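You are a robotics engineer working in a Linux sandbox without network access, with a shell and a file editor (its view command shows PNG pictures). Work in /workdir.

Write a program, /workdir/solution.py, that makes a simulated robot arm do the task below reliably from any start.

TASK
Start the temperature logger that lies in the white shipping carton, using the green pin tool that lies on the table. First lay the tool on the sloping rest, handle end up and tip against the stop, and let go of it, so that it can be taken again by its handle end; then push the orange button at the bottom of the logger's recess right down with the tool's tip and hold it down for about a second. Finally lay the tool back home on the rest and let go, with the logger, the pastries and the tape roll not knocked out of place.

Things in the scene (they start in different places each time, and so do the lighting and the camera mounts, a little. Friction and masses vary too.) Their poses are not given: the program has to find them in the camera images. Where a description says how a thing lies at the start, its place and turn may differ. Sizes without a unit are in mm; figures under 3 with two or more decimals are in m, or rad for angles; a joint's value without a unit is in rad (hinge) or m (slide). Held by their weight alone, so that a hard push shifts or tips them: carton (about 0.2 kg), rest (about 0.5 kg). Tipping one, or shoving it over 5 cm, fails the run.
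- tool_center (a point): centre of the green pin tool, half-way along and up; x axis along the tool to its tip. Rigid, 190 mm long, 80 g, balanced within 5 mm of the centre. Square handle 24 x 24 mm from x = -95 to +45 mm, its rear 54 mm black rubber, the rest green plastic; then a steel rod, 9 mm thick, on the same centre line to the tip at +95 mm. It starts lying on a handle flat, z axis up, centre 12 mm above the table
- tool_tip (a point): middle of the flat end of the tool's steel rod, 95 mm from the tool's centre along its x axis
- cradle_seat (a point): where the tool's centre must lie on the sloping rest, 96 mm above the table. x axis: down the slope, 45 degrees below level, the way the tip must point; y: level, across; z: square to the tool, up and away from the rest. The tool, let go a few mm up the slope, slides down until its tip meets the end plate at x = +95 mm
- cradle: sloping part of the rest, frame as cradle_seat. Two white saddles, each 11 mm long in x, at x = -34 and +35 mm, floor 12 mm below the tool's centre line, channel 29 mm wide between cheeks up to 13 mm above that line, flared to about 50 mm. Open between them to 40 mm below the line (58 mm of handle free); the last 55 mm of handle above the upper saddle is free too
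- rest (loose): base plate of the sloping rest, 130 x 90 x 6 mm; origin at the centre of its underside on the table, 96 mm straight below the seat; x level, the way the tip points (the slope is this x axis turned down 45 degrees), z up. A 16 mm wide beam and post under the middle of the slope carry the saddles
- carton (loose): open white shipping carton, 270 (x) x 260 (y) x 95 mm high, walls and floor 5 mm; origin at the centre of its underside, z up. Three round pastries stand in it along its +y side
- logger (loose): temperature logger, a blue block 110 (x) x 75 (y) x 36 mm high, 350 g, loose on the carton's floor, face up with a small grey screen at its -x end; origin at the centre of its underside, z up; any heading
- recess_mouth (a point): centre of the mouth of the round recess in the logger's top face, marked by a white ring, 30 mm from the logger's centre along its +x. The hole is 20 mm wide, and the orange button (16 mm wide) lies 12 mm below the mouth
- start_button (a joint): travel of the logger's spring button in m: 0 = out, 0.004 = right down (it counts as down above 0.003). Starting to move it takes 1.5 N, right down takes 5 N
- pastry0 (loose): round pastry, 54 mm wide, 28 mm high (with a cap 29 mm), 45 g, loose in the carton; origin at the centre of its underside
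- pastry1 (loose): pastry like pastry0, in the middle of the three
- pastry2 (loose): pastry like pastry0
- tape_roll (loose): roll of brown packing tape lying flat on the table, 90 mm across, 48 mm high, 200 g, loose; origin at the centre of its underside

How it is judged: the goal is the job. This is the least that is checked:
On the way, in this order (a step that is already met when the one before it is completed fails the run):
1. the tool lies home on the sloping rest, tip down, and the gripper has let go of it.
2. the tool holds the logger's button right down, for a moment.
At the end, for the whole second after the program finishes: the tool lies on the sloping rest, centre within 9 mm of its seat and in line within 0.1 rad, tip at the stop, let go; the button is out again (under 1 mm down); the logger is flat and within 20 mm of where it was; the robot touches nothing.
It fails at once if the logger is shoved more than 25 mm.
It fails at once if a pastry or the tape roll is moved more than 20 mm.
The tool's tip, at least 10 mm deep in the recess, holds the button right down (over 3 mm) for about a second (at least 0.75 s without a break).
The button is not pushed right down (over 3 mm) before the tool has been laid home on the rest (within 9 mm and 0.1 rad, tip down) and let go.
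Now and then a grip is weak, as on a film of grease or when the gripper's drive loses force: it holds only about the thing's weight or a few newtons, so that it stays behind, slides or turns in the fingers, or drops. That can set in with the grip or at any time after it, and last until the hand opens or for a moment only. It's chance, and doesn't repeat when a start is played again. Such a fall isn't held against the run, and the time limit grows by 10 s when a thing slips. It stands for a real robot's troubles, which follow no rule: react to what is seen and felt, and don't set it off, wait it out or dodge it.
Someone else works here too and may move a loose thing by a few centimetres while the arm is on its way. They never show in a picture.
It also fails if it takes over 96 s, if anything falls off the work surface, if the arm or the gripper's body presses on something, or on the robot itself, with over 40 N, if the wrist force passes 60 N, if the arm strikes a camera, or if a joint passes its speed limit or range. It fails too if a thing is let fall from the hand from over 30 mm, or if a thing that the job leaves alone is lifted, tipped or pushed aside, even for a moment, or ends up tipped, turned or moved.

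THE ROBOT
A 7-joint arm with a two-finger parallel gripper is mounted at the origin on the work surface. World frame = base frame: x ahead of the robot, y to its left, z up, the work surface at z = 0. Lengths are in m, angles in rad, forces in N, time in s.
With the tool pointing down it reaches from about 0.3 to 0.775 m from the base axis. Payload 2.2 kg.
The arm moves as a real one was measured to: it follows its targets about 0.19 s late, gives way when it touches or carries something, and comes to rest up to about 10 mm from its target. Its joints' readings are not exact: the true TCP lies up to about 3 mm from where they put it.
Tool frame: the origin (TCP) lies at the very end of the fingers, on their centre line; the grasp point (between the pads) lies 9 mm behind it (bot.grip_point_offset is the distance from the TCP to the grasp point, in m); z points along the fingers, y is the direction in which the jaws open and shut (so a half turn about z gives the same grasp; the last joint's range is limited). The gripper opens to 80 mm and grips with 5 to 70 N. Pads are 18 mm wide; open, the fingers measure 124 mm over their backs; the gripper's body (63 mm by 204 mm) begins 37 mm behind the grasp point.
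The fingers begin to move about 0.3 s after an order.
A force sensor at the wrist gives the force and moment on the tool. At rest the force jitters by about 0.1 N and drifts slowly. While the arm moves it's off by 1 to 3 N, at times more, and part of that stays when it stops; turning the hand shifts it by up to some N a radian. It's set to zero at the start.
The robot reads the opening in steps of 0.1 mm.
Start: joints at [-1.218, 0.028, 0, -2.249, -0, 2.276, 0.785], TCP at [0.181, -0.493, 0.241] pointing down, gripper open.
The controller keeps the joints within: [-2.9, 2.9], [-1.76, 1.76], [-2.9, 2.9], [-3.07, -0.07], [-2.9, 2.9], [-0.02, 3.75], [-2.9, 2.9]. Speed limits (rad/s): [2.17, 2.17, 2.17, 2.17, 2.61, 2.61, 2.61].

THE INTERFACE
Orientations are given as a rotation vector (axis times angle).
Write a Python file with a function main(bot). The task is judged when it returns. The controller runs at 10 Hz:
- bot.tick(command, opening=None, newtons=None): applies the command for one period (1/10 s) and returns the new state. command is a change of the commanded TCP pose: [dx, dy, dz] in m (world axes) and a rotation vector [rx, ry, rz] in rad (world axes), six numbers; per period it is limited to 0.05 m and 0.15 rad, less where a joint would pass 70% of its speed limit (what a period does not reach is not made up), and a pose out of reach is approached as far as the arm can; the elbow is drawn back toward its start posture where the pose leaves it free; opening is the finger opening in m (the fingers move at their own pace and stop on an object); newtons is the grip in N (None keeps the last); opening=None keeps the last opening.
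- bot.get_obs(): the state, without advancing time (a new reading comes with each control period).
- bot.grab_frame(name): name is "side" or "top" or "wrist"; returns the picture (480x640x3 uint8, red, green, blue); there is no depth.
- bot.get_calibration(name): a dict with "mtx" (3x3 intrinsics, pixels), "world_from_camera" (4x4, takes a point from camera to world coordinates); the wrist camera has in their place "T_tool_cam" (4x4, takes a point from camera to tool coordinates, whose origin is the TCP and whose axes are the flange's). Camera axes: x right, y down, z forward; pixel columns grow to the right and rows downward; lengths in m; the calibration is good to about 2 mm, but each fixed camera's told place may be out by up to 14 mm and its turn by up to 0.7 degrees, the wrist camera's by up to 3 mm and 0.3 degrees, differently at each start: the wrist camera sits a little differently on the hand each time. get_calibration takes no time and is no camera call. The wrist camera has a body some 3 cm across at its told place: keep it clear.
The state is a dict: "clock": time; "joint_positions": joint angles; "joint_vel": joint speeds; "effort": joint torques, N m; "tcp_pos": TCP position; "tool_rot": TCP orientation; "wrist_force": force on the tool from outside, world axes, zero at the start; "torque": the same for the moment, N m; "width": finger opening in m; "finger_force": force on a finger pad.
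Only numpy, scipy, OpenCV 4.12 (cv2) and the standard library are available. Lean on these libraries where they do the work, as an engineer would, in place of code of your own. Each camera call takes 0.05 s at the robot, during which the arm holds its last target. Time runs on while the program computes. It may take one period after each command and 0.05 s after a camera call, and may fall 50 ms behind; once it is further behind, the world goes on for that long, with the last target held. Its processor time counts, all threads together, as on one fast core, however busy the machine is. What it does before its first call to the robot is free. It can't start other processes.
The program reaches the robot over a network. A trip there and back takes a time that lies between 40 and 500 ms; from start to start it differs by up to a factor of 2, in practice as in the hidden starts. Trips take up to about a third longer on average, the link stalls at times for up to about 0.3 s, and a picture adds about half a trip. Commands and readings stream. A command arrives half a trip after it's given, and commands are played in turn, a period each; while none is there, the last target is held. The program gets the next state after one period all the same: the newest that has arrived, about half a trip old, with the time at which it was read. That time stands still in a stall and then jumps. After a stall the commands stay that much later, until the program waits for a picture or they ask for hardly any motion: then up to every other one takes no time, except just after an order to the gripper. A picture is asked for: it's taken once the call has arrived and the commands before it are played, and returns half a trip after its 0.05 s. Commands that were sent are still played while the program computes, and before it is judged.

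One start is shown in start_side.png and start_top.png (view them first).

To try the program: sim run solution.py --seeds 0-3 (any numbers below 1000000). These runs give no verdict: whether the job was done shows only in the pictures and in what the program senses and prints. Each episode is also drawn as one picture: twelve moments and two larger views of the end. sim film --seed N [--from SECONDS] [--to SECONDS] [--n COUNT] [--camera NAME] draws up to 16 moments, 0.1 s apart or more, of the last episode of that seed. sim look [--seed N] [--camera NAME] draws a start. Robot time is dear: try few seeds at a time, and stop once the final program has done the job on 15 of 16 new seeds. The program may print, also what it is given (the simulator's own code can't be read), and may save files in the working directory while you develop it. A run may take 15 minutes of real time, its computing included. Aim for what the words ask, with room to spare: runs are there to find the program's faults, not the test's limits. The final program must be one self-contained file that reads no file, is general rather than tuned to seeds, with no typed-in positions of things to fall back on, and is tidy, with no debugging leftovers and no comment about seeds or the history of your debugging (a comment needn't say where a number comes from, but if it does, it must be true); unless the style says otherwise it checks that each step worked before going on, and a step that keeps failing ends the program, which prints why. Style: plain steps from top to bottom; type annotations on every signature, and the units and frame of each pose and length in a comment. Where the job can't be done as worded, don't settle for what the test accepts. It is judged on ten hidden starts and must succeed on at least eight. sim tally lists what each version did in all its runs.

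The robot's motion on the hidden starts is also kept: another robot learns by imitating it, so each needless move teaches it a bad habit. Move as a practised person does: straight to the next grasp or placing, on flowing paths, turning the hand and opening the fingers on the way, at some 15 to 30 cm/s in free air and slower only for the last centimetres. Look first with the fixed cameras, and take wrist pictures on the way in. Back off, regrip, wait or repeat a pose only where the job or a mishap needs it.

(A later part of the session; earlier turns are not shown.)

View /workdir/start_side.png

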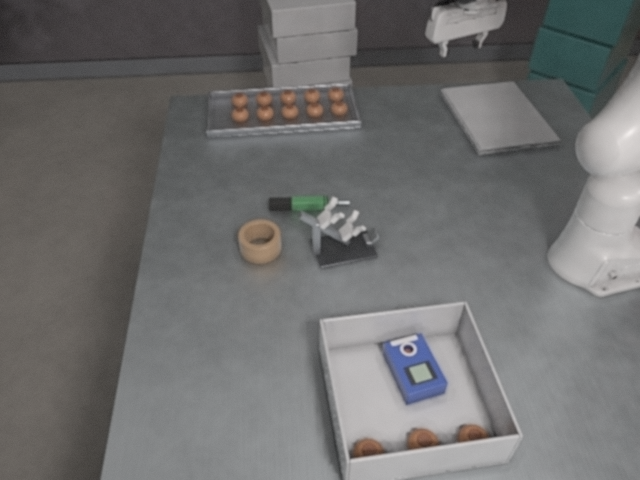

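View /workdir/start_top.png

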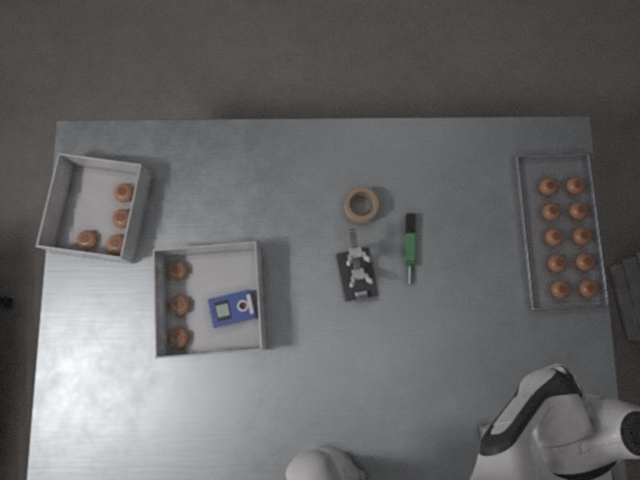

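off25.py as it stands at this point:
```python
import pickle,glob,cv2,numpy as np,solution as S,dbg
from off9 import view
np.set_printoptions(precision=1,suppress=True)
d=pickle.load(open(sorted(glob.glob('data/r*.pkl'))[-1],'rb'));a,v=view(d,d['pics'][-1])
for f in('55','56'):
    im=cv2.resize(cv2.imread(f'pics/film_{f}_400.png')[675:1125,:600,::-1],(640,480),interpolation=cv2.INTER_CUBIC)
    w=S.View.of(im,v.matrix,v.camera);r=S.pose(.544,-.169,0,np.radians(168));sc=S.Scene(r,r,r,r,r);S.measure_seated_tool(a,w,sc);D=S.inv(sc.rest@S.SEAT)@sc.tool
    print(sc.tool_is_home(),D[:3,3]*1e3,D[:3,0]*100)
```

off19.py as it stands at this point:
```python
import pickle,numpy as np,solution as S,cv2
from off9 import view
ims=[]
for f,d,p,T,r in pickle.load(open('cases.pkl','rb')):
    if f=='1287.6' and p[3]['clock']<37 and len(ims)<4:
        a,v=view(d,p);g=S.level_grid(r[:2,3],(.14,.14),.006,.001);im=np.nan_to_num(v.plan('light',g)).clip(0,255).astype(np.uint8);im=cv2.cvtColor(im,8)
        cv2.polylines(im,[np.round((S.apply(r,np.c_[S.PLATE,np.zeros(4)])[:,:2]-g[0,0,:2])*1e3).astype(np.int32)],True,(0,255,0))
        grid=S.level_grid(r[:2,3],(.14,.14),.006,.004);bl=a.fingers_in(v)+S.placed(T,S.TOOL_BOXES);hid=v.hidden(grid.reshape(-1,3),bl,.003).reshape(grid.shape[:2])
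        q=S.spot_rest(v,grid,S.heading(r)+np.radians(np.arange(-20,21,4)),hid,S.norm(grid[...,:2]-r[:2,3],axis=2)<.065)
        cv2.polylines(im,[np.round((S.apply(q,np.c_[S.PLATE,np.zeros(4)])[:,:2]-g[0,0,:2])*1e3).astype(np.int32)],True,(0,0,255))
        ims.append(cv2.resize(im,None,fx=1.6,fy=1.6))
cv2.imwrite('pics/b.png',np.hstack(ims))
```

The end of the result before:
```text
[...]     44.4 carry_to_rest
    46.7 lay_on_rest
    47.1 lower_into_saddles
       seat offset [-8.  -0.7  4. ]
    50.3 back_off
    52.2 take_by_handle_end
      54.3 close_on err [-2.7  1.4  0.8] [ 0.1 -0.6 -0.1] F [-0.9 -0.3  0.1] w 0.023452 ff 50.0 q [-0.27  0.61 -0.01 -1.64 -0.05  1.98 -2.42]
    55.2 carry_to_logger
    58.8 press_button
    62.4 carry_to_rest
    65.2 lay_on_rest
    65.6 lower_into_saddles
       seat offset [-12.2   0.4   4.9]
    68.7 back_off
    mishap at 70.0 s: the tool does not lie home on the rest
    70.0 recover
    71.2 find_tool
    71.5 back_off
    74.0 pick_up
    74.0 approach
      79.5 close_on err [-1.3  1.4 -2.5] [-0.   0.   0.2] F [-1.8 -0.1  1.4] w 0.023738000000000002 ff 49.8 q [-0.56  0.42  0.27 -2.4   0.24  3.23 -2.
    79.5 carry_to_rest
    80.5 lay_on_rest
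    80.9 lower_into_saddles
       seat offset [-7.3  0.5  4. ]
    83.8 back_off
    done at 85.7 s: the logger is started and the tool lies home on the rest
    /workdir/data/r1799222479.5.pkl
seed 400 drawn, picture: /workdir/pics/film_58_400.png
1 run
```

```bash
cd /workdir && awk 'length>120' solution.py; python - <<'E'
import ast,re
s=open('/workdir/solution.py').read();t=ast.parse(s)
for n in ast.walk(t):
    if isinstance(n,ast.FunctionDef):
        if n.returns is None or any(a.annotation is None and a.arg!='self' for a in n.args.args):print('ann',n.name)
names=[n.name for n in ast.walk(t) if isinstance(n,(ast.FunctionDef,ast.ClassDef))]+[x.id for n in ast.walk(t) if isinstance(n,ast.Name) and isinstance(n.ctx,ast.Store) for x in[n]]+[a.name for n in ast.walk(t) if isinstance(n,ast.ImportFrom) for a in n.names]
print([n for n in set(names) if len(re.findall(r'\b'+n+r'\b',s))<2])
E
grep -n -i -E 'seed|debug|todo' solution.py; sim run solution.py --seeds 404-407
```

```text
['main', '__init__']
seed 404: ran (41.48 s, 1.45 s of it while the program computed)
  peaks (forces smoothed over 0.04 s; joint_speed as a share of its limit): {'wrist_N': 8.03, 'joint_speed': 0.56}; upsets: ['pin_tool was moved 27 mm at 2.4 s']
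  printed:
    mishap at 17.7 s: the tool slipped out of the fingers
    done at 40.0 s: the logger is started and the tool lies home on the rest
seed 405: ran (40.18 s, 1.13 s of it while the program computed)
  peaks (forces smoothed over 0.04 s; joint_speed as a share of its limit): {'wrist_N': 10.25, 'joint_speed': 0.54}
  printed:
    the tool caught on the rest
    done at 38.7 s: the logger is started and the tool lies home on the rest
seed 406: ran (41.91 s, 1.5 s of it while the program computed)
  peaks (forces smoothed over 0.04 s; joint_speed as a share of its limit): {'wrist_N': 8.52, 'joint_speed': 0.56}
  printed:
    there is no room for a proper grip: moving the tool clear
    done at 40.3 s: the logger is started and the tool lies home on the rest
seed 407: ran (33.66 s, 1.18 s of it while the program computed)
  peaks (forces smoothed over 0.04 s; joint_speed as a share of its limit): {'wrist_N': 8.28, 'joint_speed': 0.56}
  printed:
    done at 32.2 s: the logger is started and the tool lies home on the rest
seed 404 drawn, picture: /workdir/pics/film_62_404.png
seed 405 drawn, picture: /workdir/pics/film_62_405.png
seed 406 drawn, picture: /workdir/pics/film_62_406.png
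seed 407 drawn, picture: /workdir/pics/film_62_407.png
4 run
```

View /workdir/pics/film_62_404.png

View /workdir/pics/film_62_405.png

```bash
cd /workdir && sim film --seed 405 --from 9 --to 18 --n 16 --camera wrist
```

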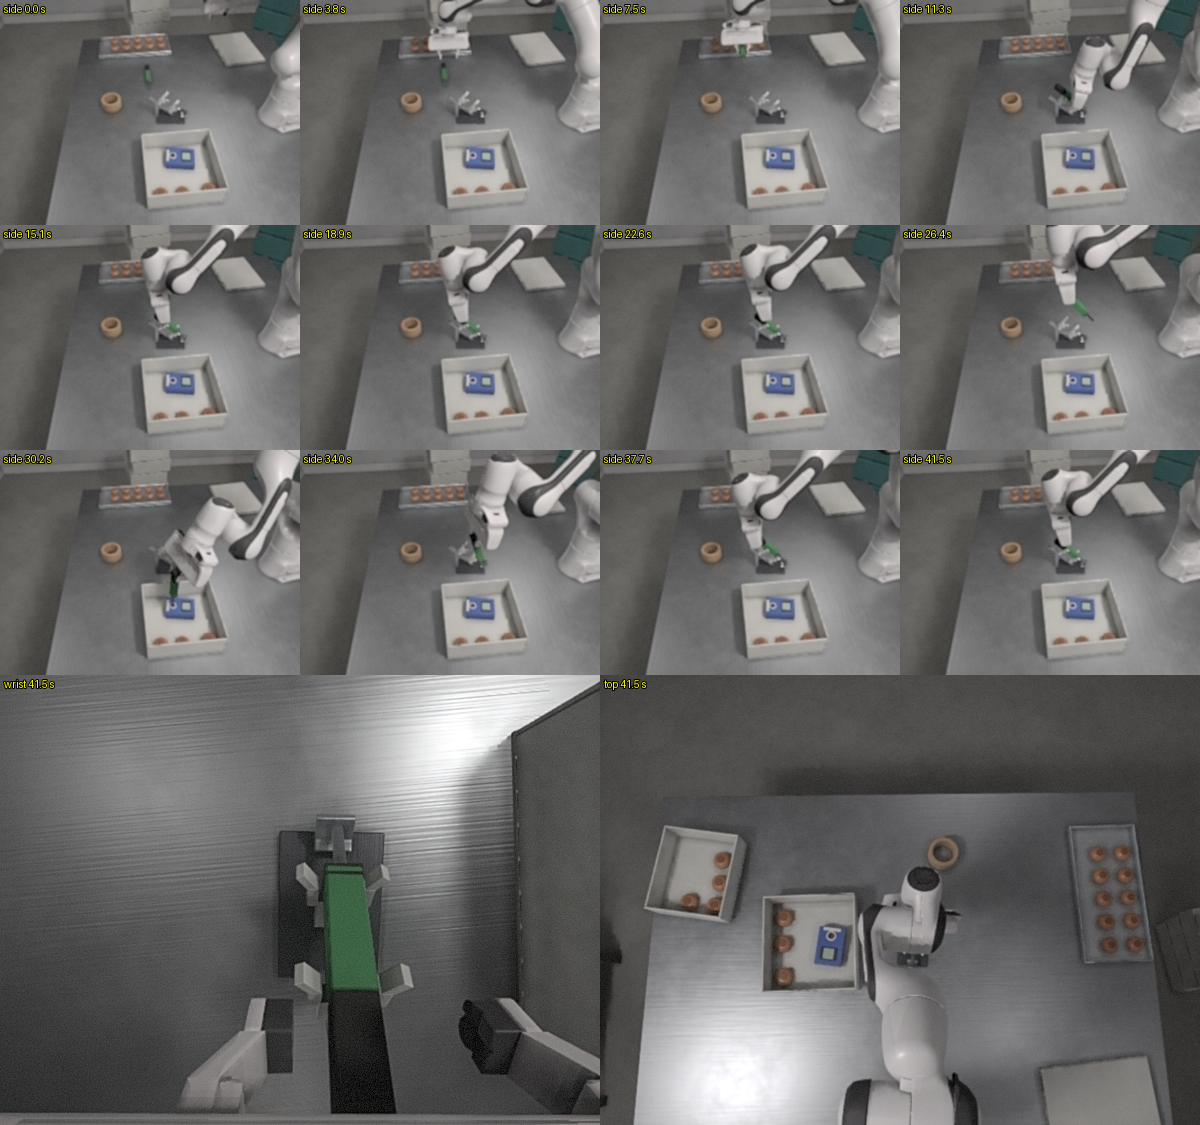

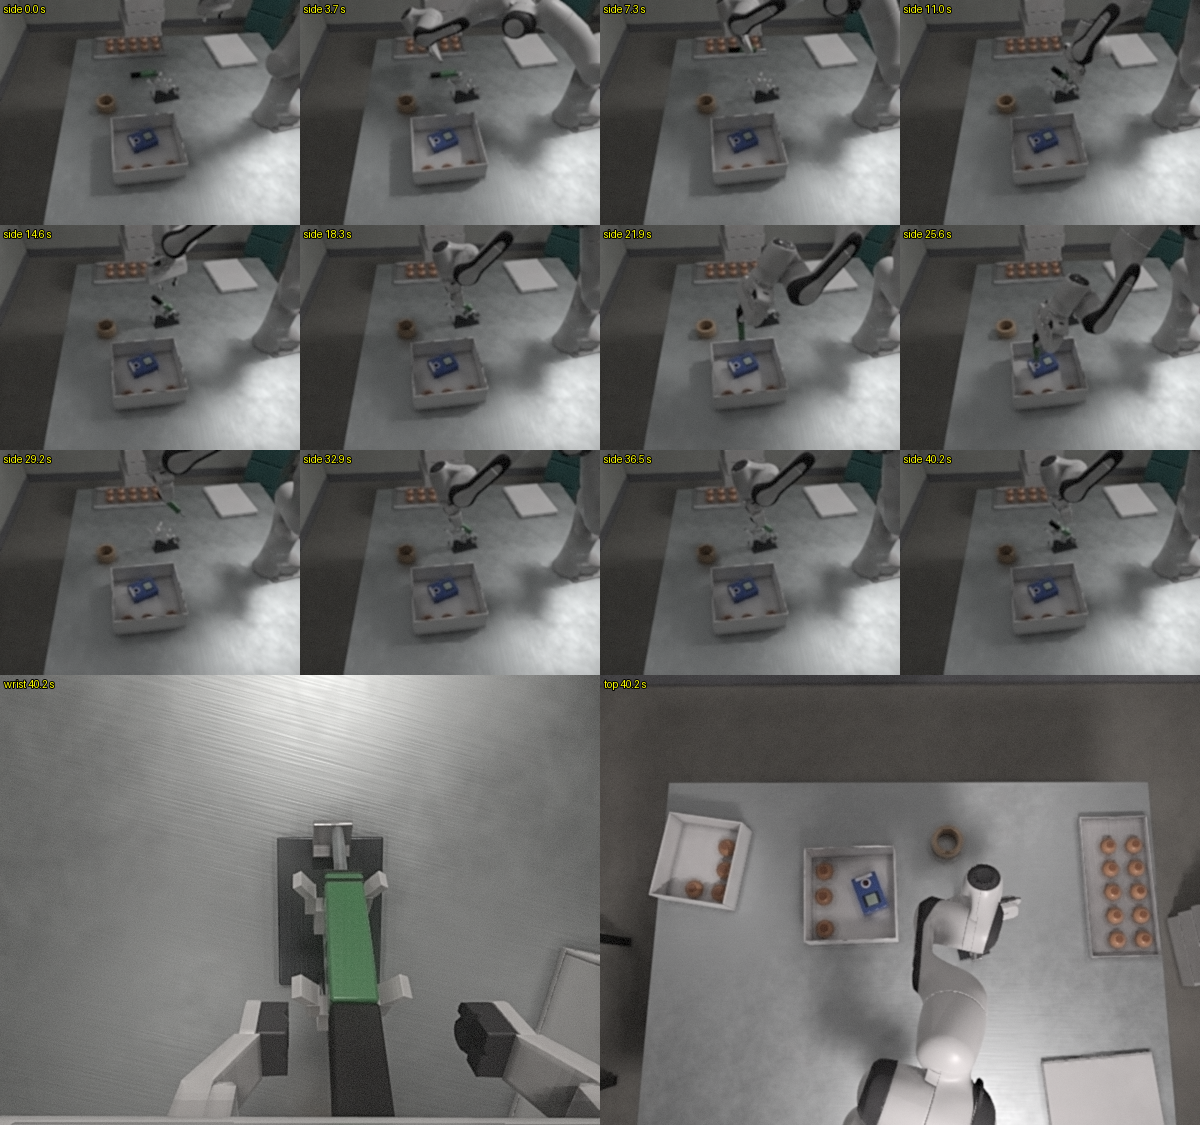

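```text
picture: /workdir/pics/part_5_405.png
```

```bash
cd /workdir && sim film --seed 405 --from 36.9 --to 38.5 --n 16 --camera wrist; sed -i "s/for f in('55','56'):/for f in('56_400','62_404','62_405','62_406','62_407','55_401','55_402','55_403'):/; s/film_{f}_400/film_{f}/" off25.py; sed -i "s/sorted(glob.glob('data\/r\*.pkl'))\[-1\]/'data\/r1799222221.6.pkl'/" off25.py; python off25.py | grep -v ' fit '
```

```text
picture: /workdir/pics/part_6_405.png
True [ 1.7 -1.7 -0.5] [100.   -0.1  -0.1]
True [-1.5 -3.4 -0.2] [100.    0.8   0. ]
True [ 1.1 -2.6  0.9] [100.   -1.4   0.3]
True [-3.7 -3.3  1.1] [100.    0.3   0.4]
Traceback (most recent call last):
  File "/workdir/off25.py", line 7, in <module>
    w=S.View.of(im,v.matrix,v.camera);r=S.pose(.544,-.169,0,np.radians(168));sc=S.Scene(r,r,r,r,r);S.measure_seated_tool(a,w,sc);D=S.inv(sc.rest@S.SEAT)@sc.tool
                                                                                                   ~~~~~~~~~~~~~~~~~~~~~^^^^^^^^
  File "/workdir/solution.py", line 716, in measure_seated_tool
    scene.rest = measure_rest(arm, view, scene.rest, scene.rest @ SEAT)
                 ~~~~~~~~~~~~^^^^^^^^^^^^^^^^^^^^^^^^^^^^^^^^^^^^^^^^^^
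  File "/workdir/solution.py", line 679, in measure_rest
    raise Mishap("the rest cannot be made out")
solution.Mishap: the rest cannot be made out
```

View /workdir/pics/part_6_405.png

```bash
cd /workdir && cat > ends.py <<'E'
import cv2,numpy as np,sys,glob
c=[]
for s in sys.argv[1:]:
    f=sorted(glob.glob(f'pics/film_*_{s}.png'))[-1];x=cv2.imread(f)
    a=cv2.resize(x[780:1060,250:440],None,fx=2.4,fy=2.4,interpolation=cv2.INTER_CUBIC);a=cv2.convertScaleAbs(a,alpha=140/a.mean()*.85);cv2.putText(a,s,(5,25),0,.9,(0,255,255),2);c.append(a)
while len(c)%4:c.append(c[0]*0)
cv2.imwrite('pics/b.png',np.vstack([np.hstack(c[i:i+4]) for i in range(0,len(c),4)]))
E
python ends.py 400 401 402 403 404 405 406 407
```

View /workdir/pics/b.png

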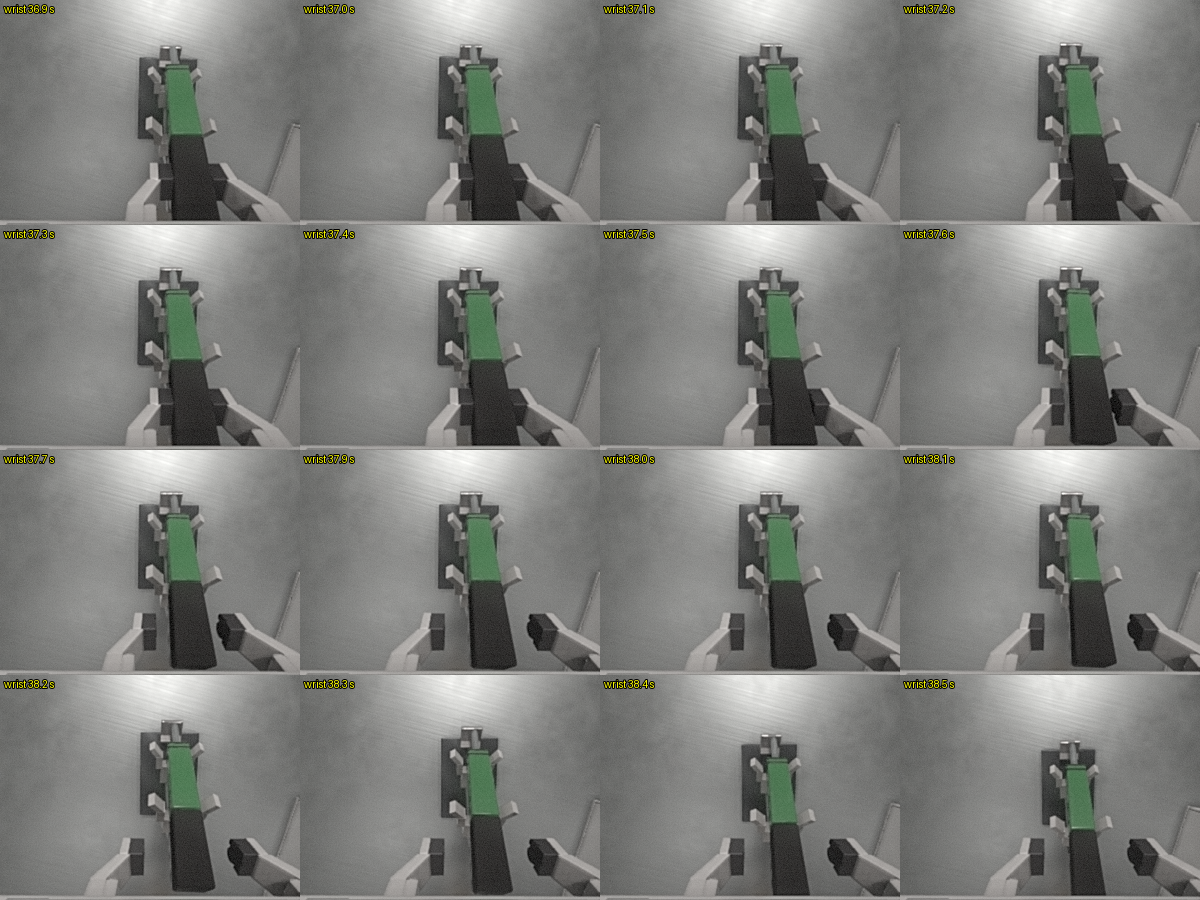

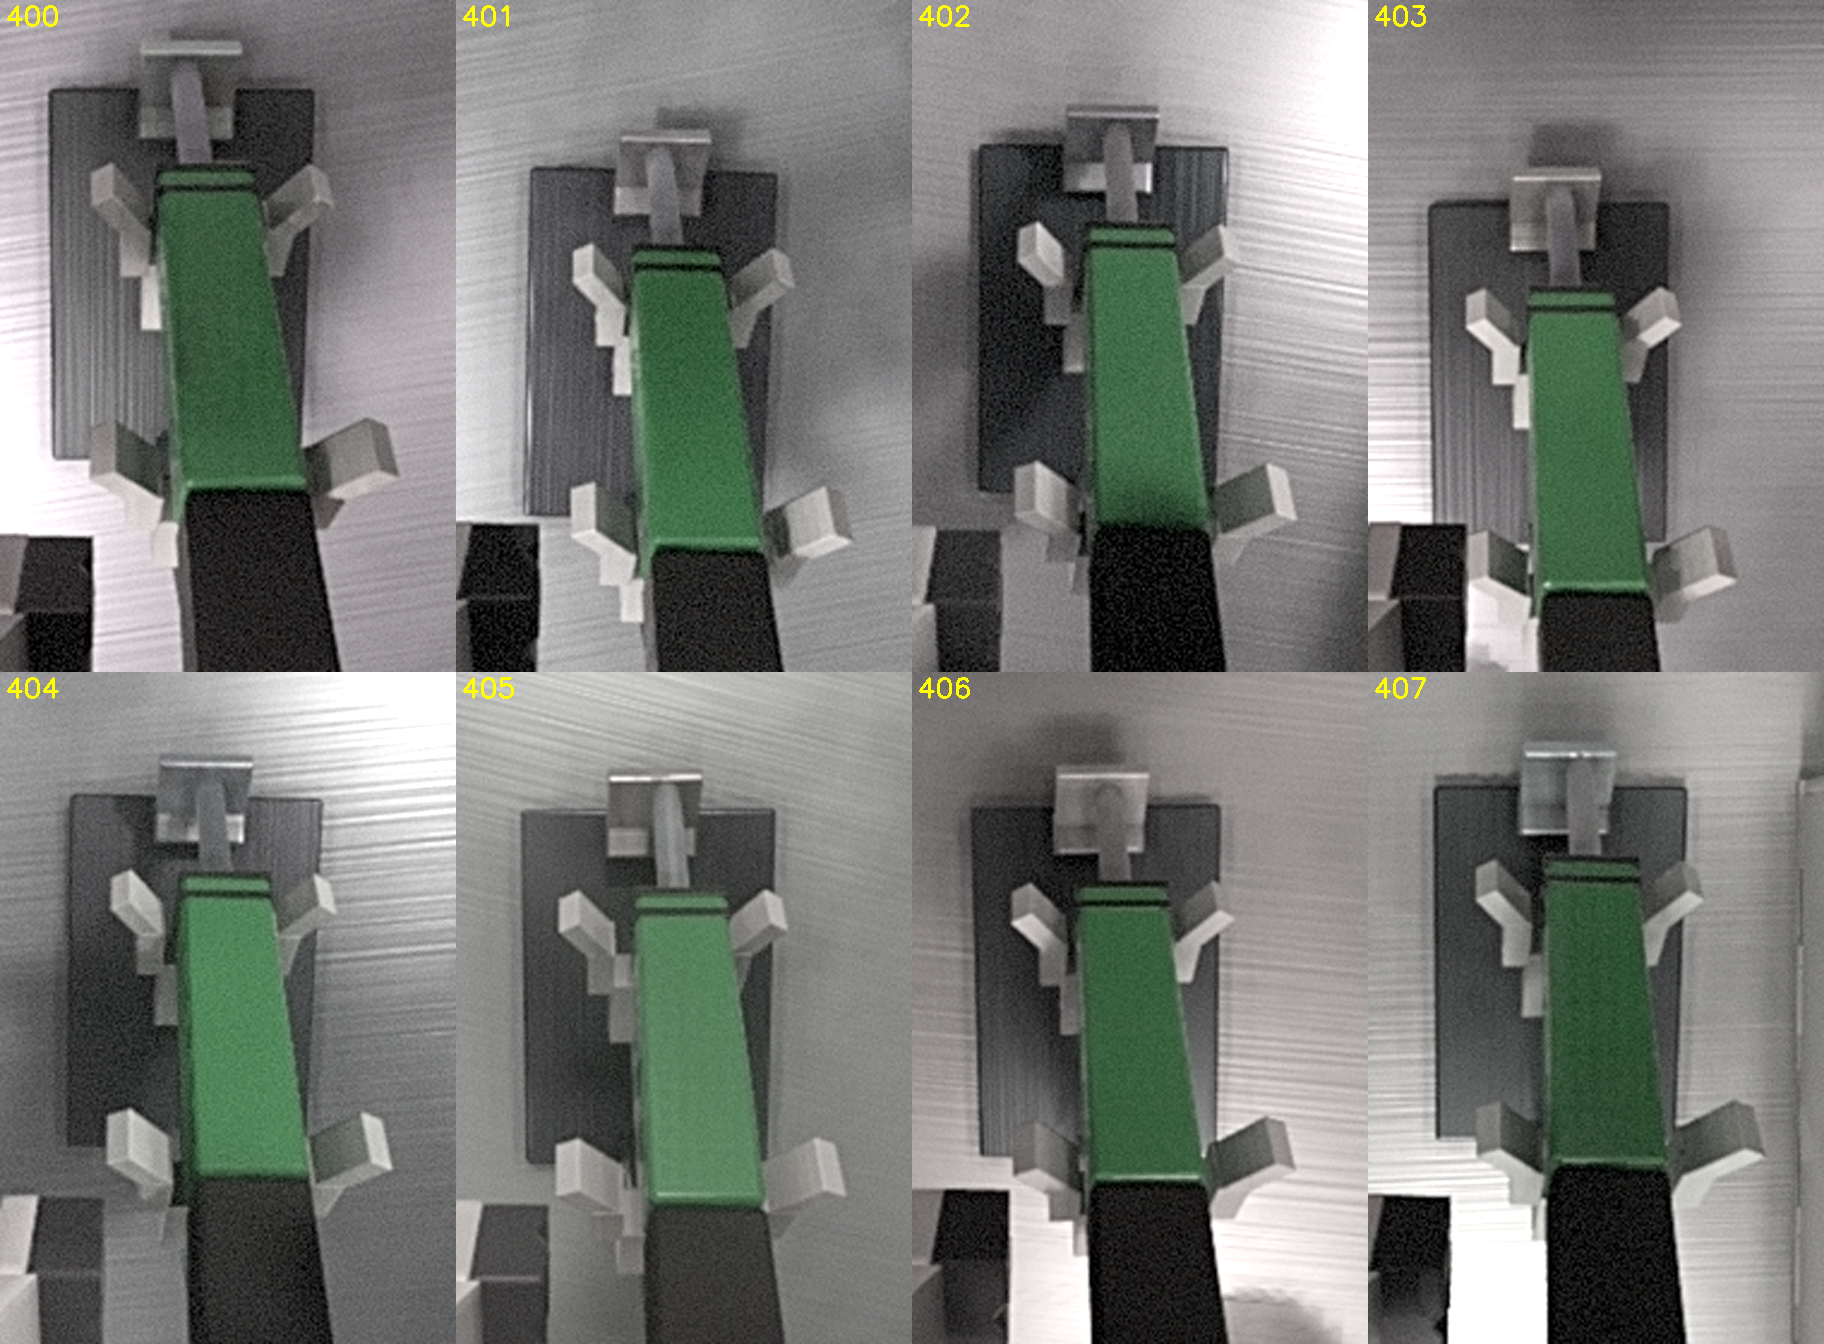

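```bash
cd /workdir && sim run solution.py --seeds 408-411
```

```text
seed 408: ran (32.59 s, 0.85 s of it while the program computed)
  peaks (forces smoothed over 0.04 s; joint_speed as a share of its limit): {'wrist_N': 7.97, 'joint_speed': 0.63}; upsets: ['pin_tool was moved 26 mm at 1.6 s']
  printed:
    done at 31.1 s: the logger is started and the tool lies home on the rest
seed 409: ran (33.93 s, 0.85 s of it while the program computed)
  peaks (forces smoothed over 0.04 s; joint_speed as a share of its limit): {'wrist_N': 10.44, 'joint_speed': 0.57}
  printed:
    done at 32.5 s: the logger is started and the tool lies home on the rest
seed 410: ran (37.18 s, 1.41 s of it while the program computed)
  peaks (forces smoothed over 0.04 s; joint_speed as a share of its limit): {'wrist_N': 8.78, 'joint_speed': 0.56}
  printed:
    done at 35.7 s: the logger is started and the tool lies home on the rest
seed 411: ran (32.57 s, 0.84 s of it while the program computed)
  peaks (forces smoothed over 0.04 s; joint_speed as a share of its limit): {'wrist_N': 9.53, 'joint_speed': 0.64}; upsets: ['pin_tool was moved 29 mm at 2.2 s']
  printed:
    done at 31.1 s: the logger is started and the tool lies home on the rest
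seed 408 drawn, picture: /workdir/pics/film_66_408.png
seed 409 drawn, picture: /workdir/pics/film_66_409.png
seed 410 drawn, picture: /workdir/pics/film_66_410.png
seed 411 drawn, picture: /workdir/pics/film_66_411.png
4 run
```

```bash
cd /workdir && sim run solution.py --seeds 412-415
```

```text
seed 412: ran (34.58 s, 1.05 s of it while the program computed)
  peaks (forces smoothed over 0.04 s; joint_speed as a share of its limit): {'wrist_N': 8.63, 'joint_speed': 0.55}
  printed:
    done at 33.0 s: the logger is started and the tool lies home on the rest
seed 413: ran (41.36 s, 1.88 s of it while the program computed)
  peaks (forces smoothed over 0.04 s; joint_speed as a share of its limit): {'wrist_N': 7.93, 'joint_speed': 0.68}; upsets: ['pin_tool was moved 29 mm at 2.0 s']
  printed:
    mishap at 35.6 s: the tool does not lie home on the rest
    done at 39.9 s: the logger is started and the tool lies home on the rest
seed 414: ran (35.63 s, 1.27 s of it while the program computed)
  peaks (forces smoothed over 0.04 s; joint_speed as a share of its limit): {'wrist_N': 9.63, 'joint_speed': 0.57}
  printed:
    done at 34.0 s: the logger is started and the tool lies home on the rest
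seed 415: ran (34.02 s, 1.06 s of it while the program computed)
  peaks (forces smoothed over 0.04 s; joint_speed as a share of its limit): {'wrist_N': 8.89, 'joint_speed': 0.53}
  printed:
    done at 32.6 s: the logger is started and the tool lies home on the rest
seed 412 drawn, picture: /workdir/pics/film_70_412.png
seed 413 drawn, picture: /workdir/pics/film_70_413.png
seed 414 drawn, picture: /workdir/pics/film_70_414.png
seed 415 drawn, picture: /workdir/pics/film_70_415.png
4 run
```

View /workdir/pics/film_70_413.png

```bash
cd /workdir && python ends.py 408 409 410 411 412 413 414 415; sim film --seed 413 --from 32.5 --to 41 --n 16 --camera wrist
```

View /workdir/pics/b.png

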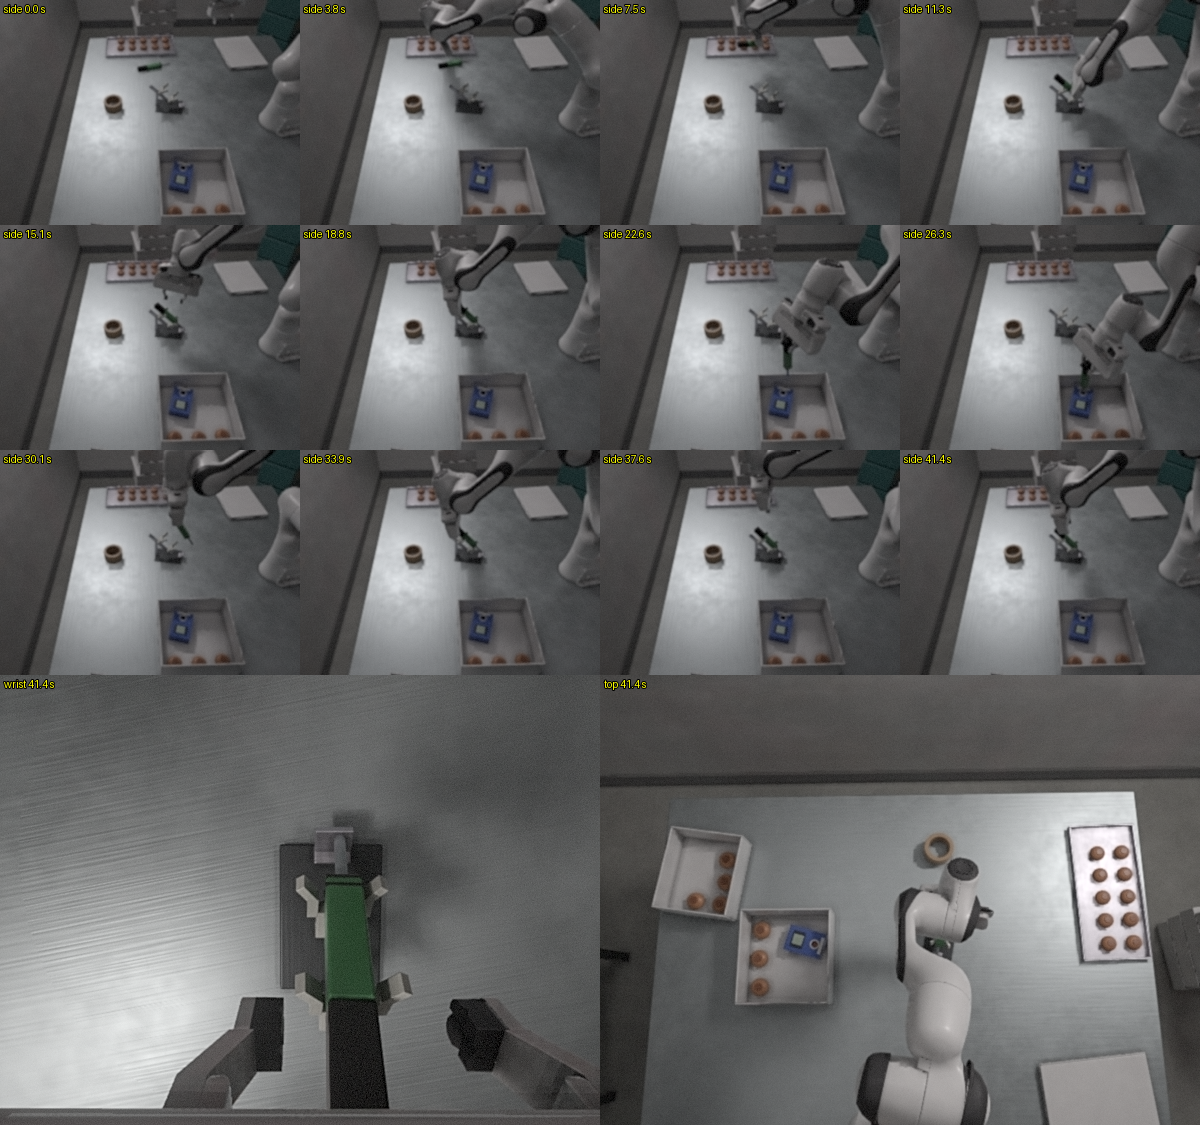

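```text
picture: /workdir/pics/part_7_413.png
```

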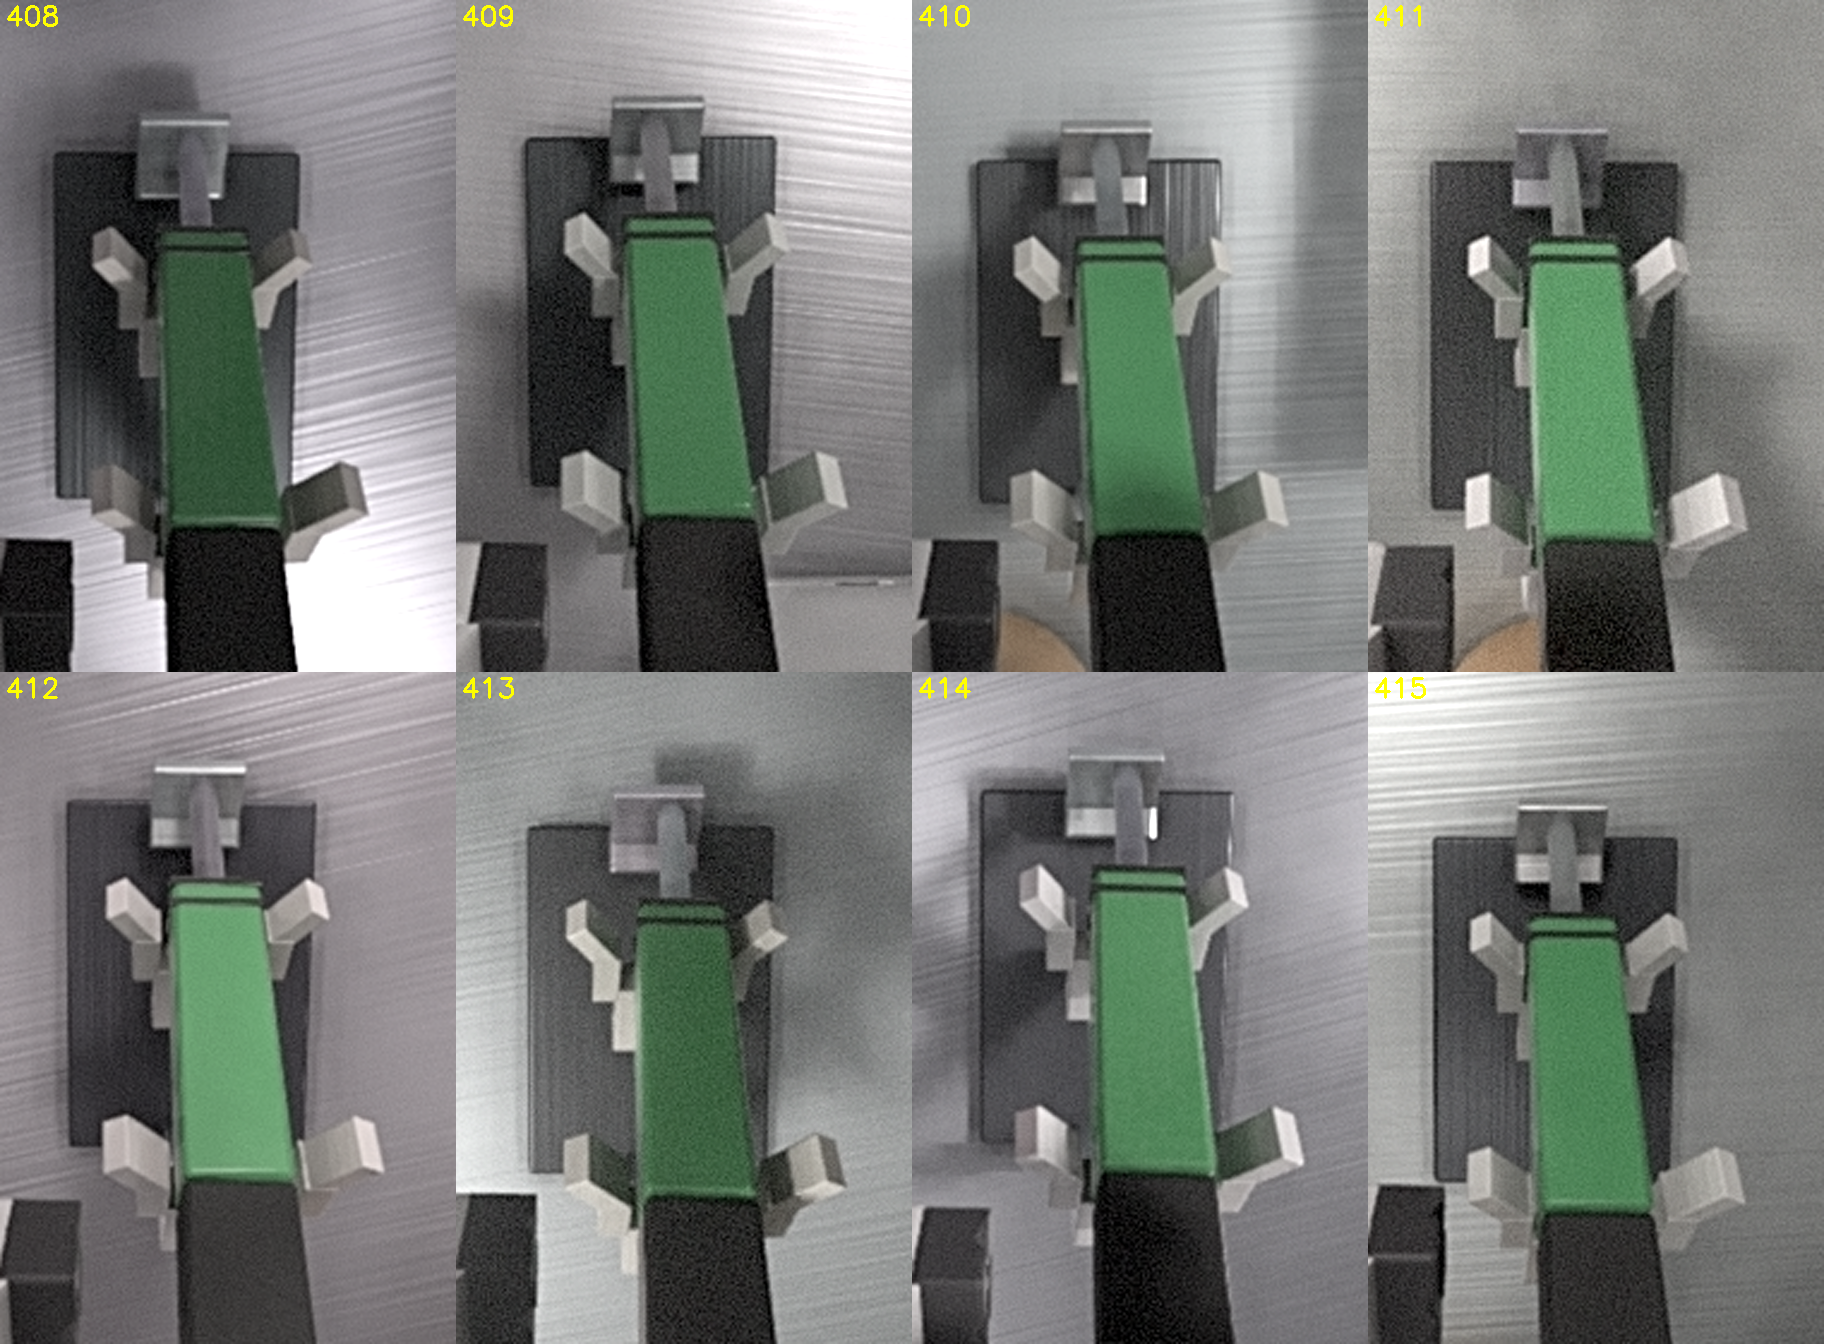

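View /workdir/pics/part_7_413.png

```bash
cd /workdir && sim run solution.py --seeds 416-419; python ends.py 416 417 418 419
```

View /workdir/pics/b.png

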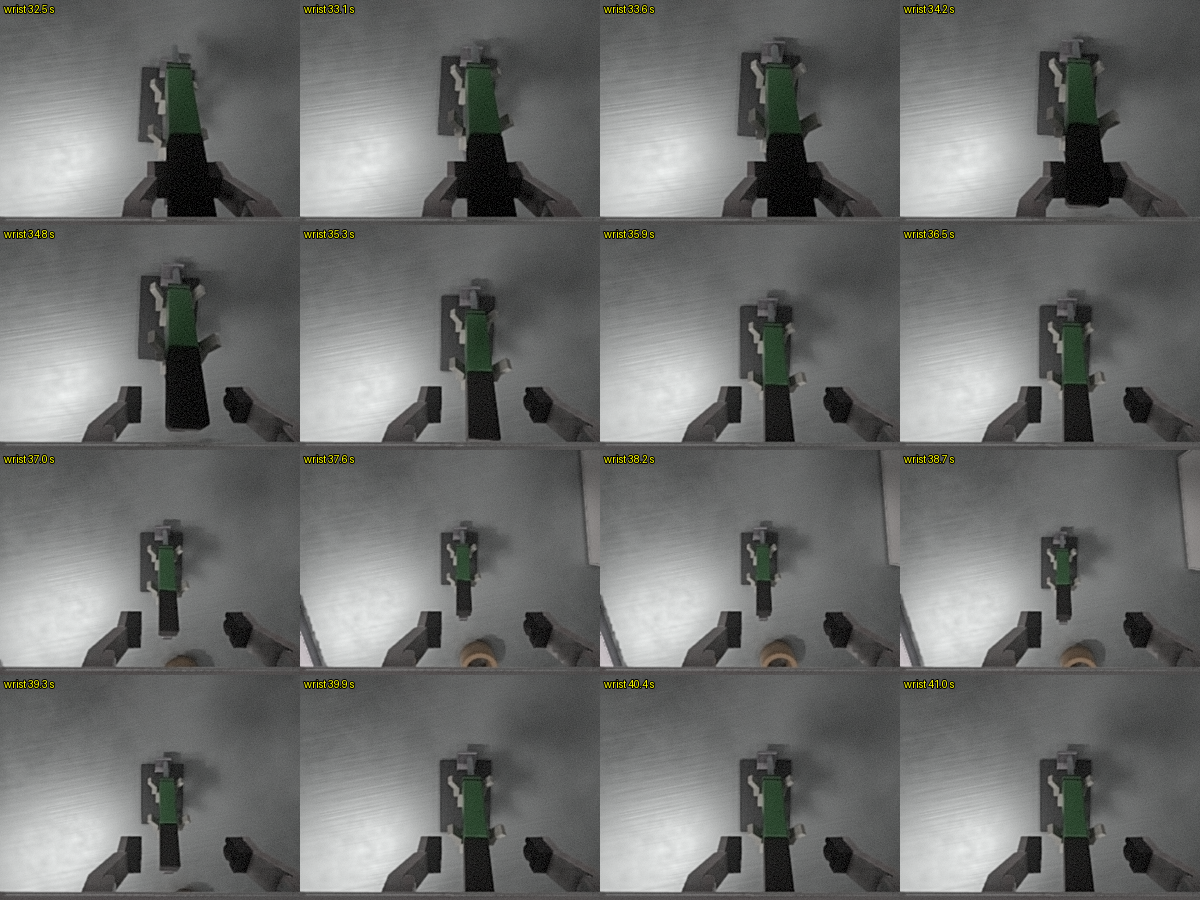

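```text
seed 416: ran (61.25 s, 3.14 s of it while the program computed)
  peaks (forces smoothed over 0.04 s; joint_speed as a share of its limit): {'wrist_N': 8.31, 'joint_speed': 0.63}
  printed:
    mishap at 14.1 s: the tool does not lie home on the rest
    there is no room for a proper grip: moving the tool clear
    done at 59.8 s: the logger is started and the tool lies home on the rest
seed 417: ran (35.08 s, 0.88 s of it while the program computed)
  peaks (forces smoothed over 0.04 s; joint_speed as a share of its limit): {'wrist_N': 8.04, 'joint_speed': 0.55}
  printed:
    done at 33.6 s: the logger is started and the tool lies home on the rest
seed 418: ran (40.96 s, 1.01 s of it while the program computed)
  peaks (forces smoothed over 0.04 s; joint_speed as a share of its limit): {'wrist_N': 9.91, 'joint_speed': 0.56}; upsets: ['pin_tool was moved 16 mm at 2.1 s']
  printed:
    mishap at 7.8 s: the tool slipped out of the fingers
    done at 39.5 s: the logger is started and the tool lies home on the rest
seed 419: ran (35.33 s, 0.91 s of it while the program computed)
  peaks (forces smoothed over 0.04 s; joint_speed as a share of its limit): {'wrist_N': 8.48, 'joint_speed': 0.71}; upsets: ['pin_tool was moved 33 mm at 2.1 s']
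  printed:
    done at 33.9 s: the logger is started and the tool lies home on the rest
seed 416 drawn, picture: /workdir/pics/film_74_416.png
seed 417 drawn, picture: /workdir/pics/film_74_417.png
seed 418 drawn, picture: /workdir/pics/film_74_418.png
seed 419 drawn, picture: /workdir/pics/film_74_419.png
4 run
```

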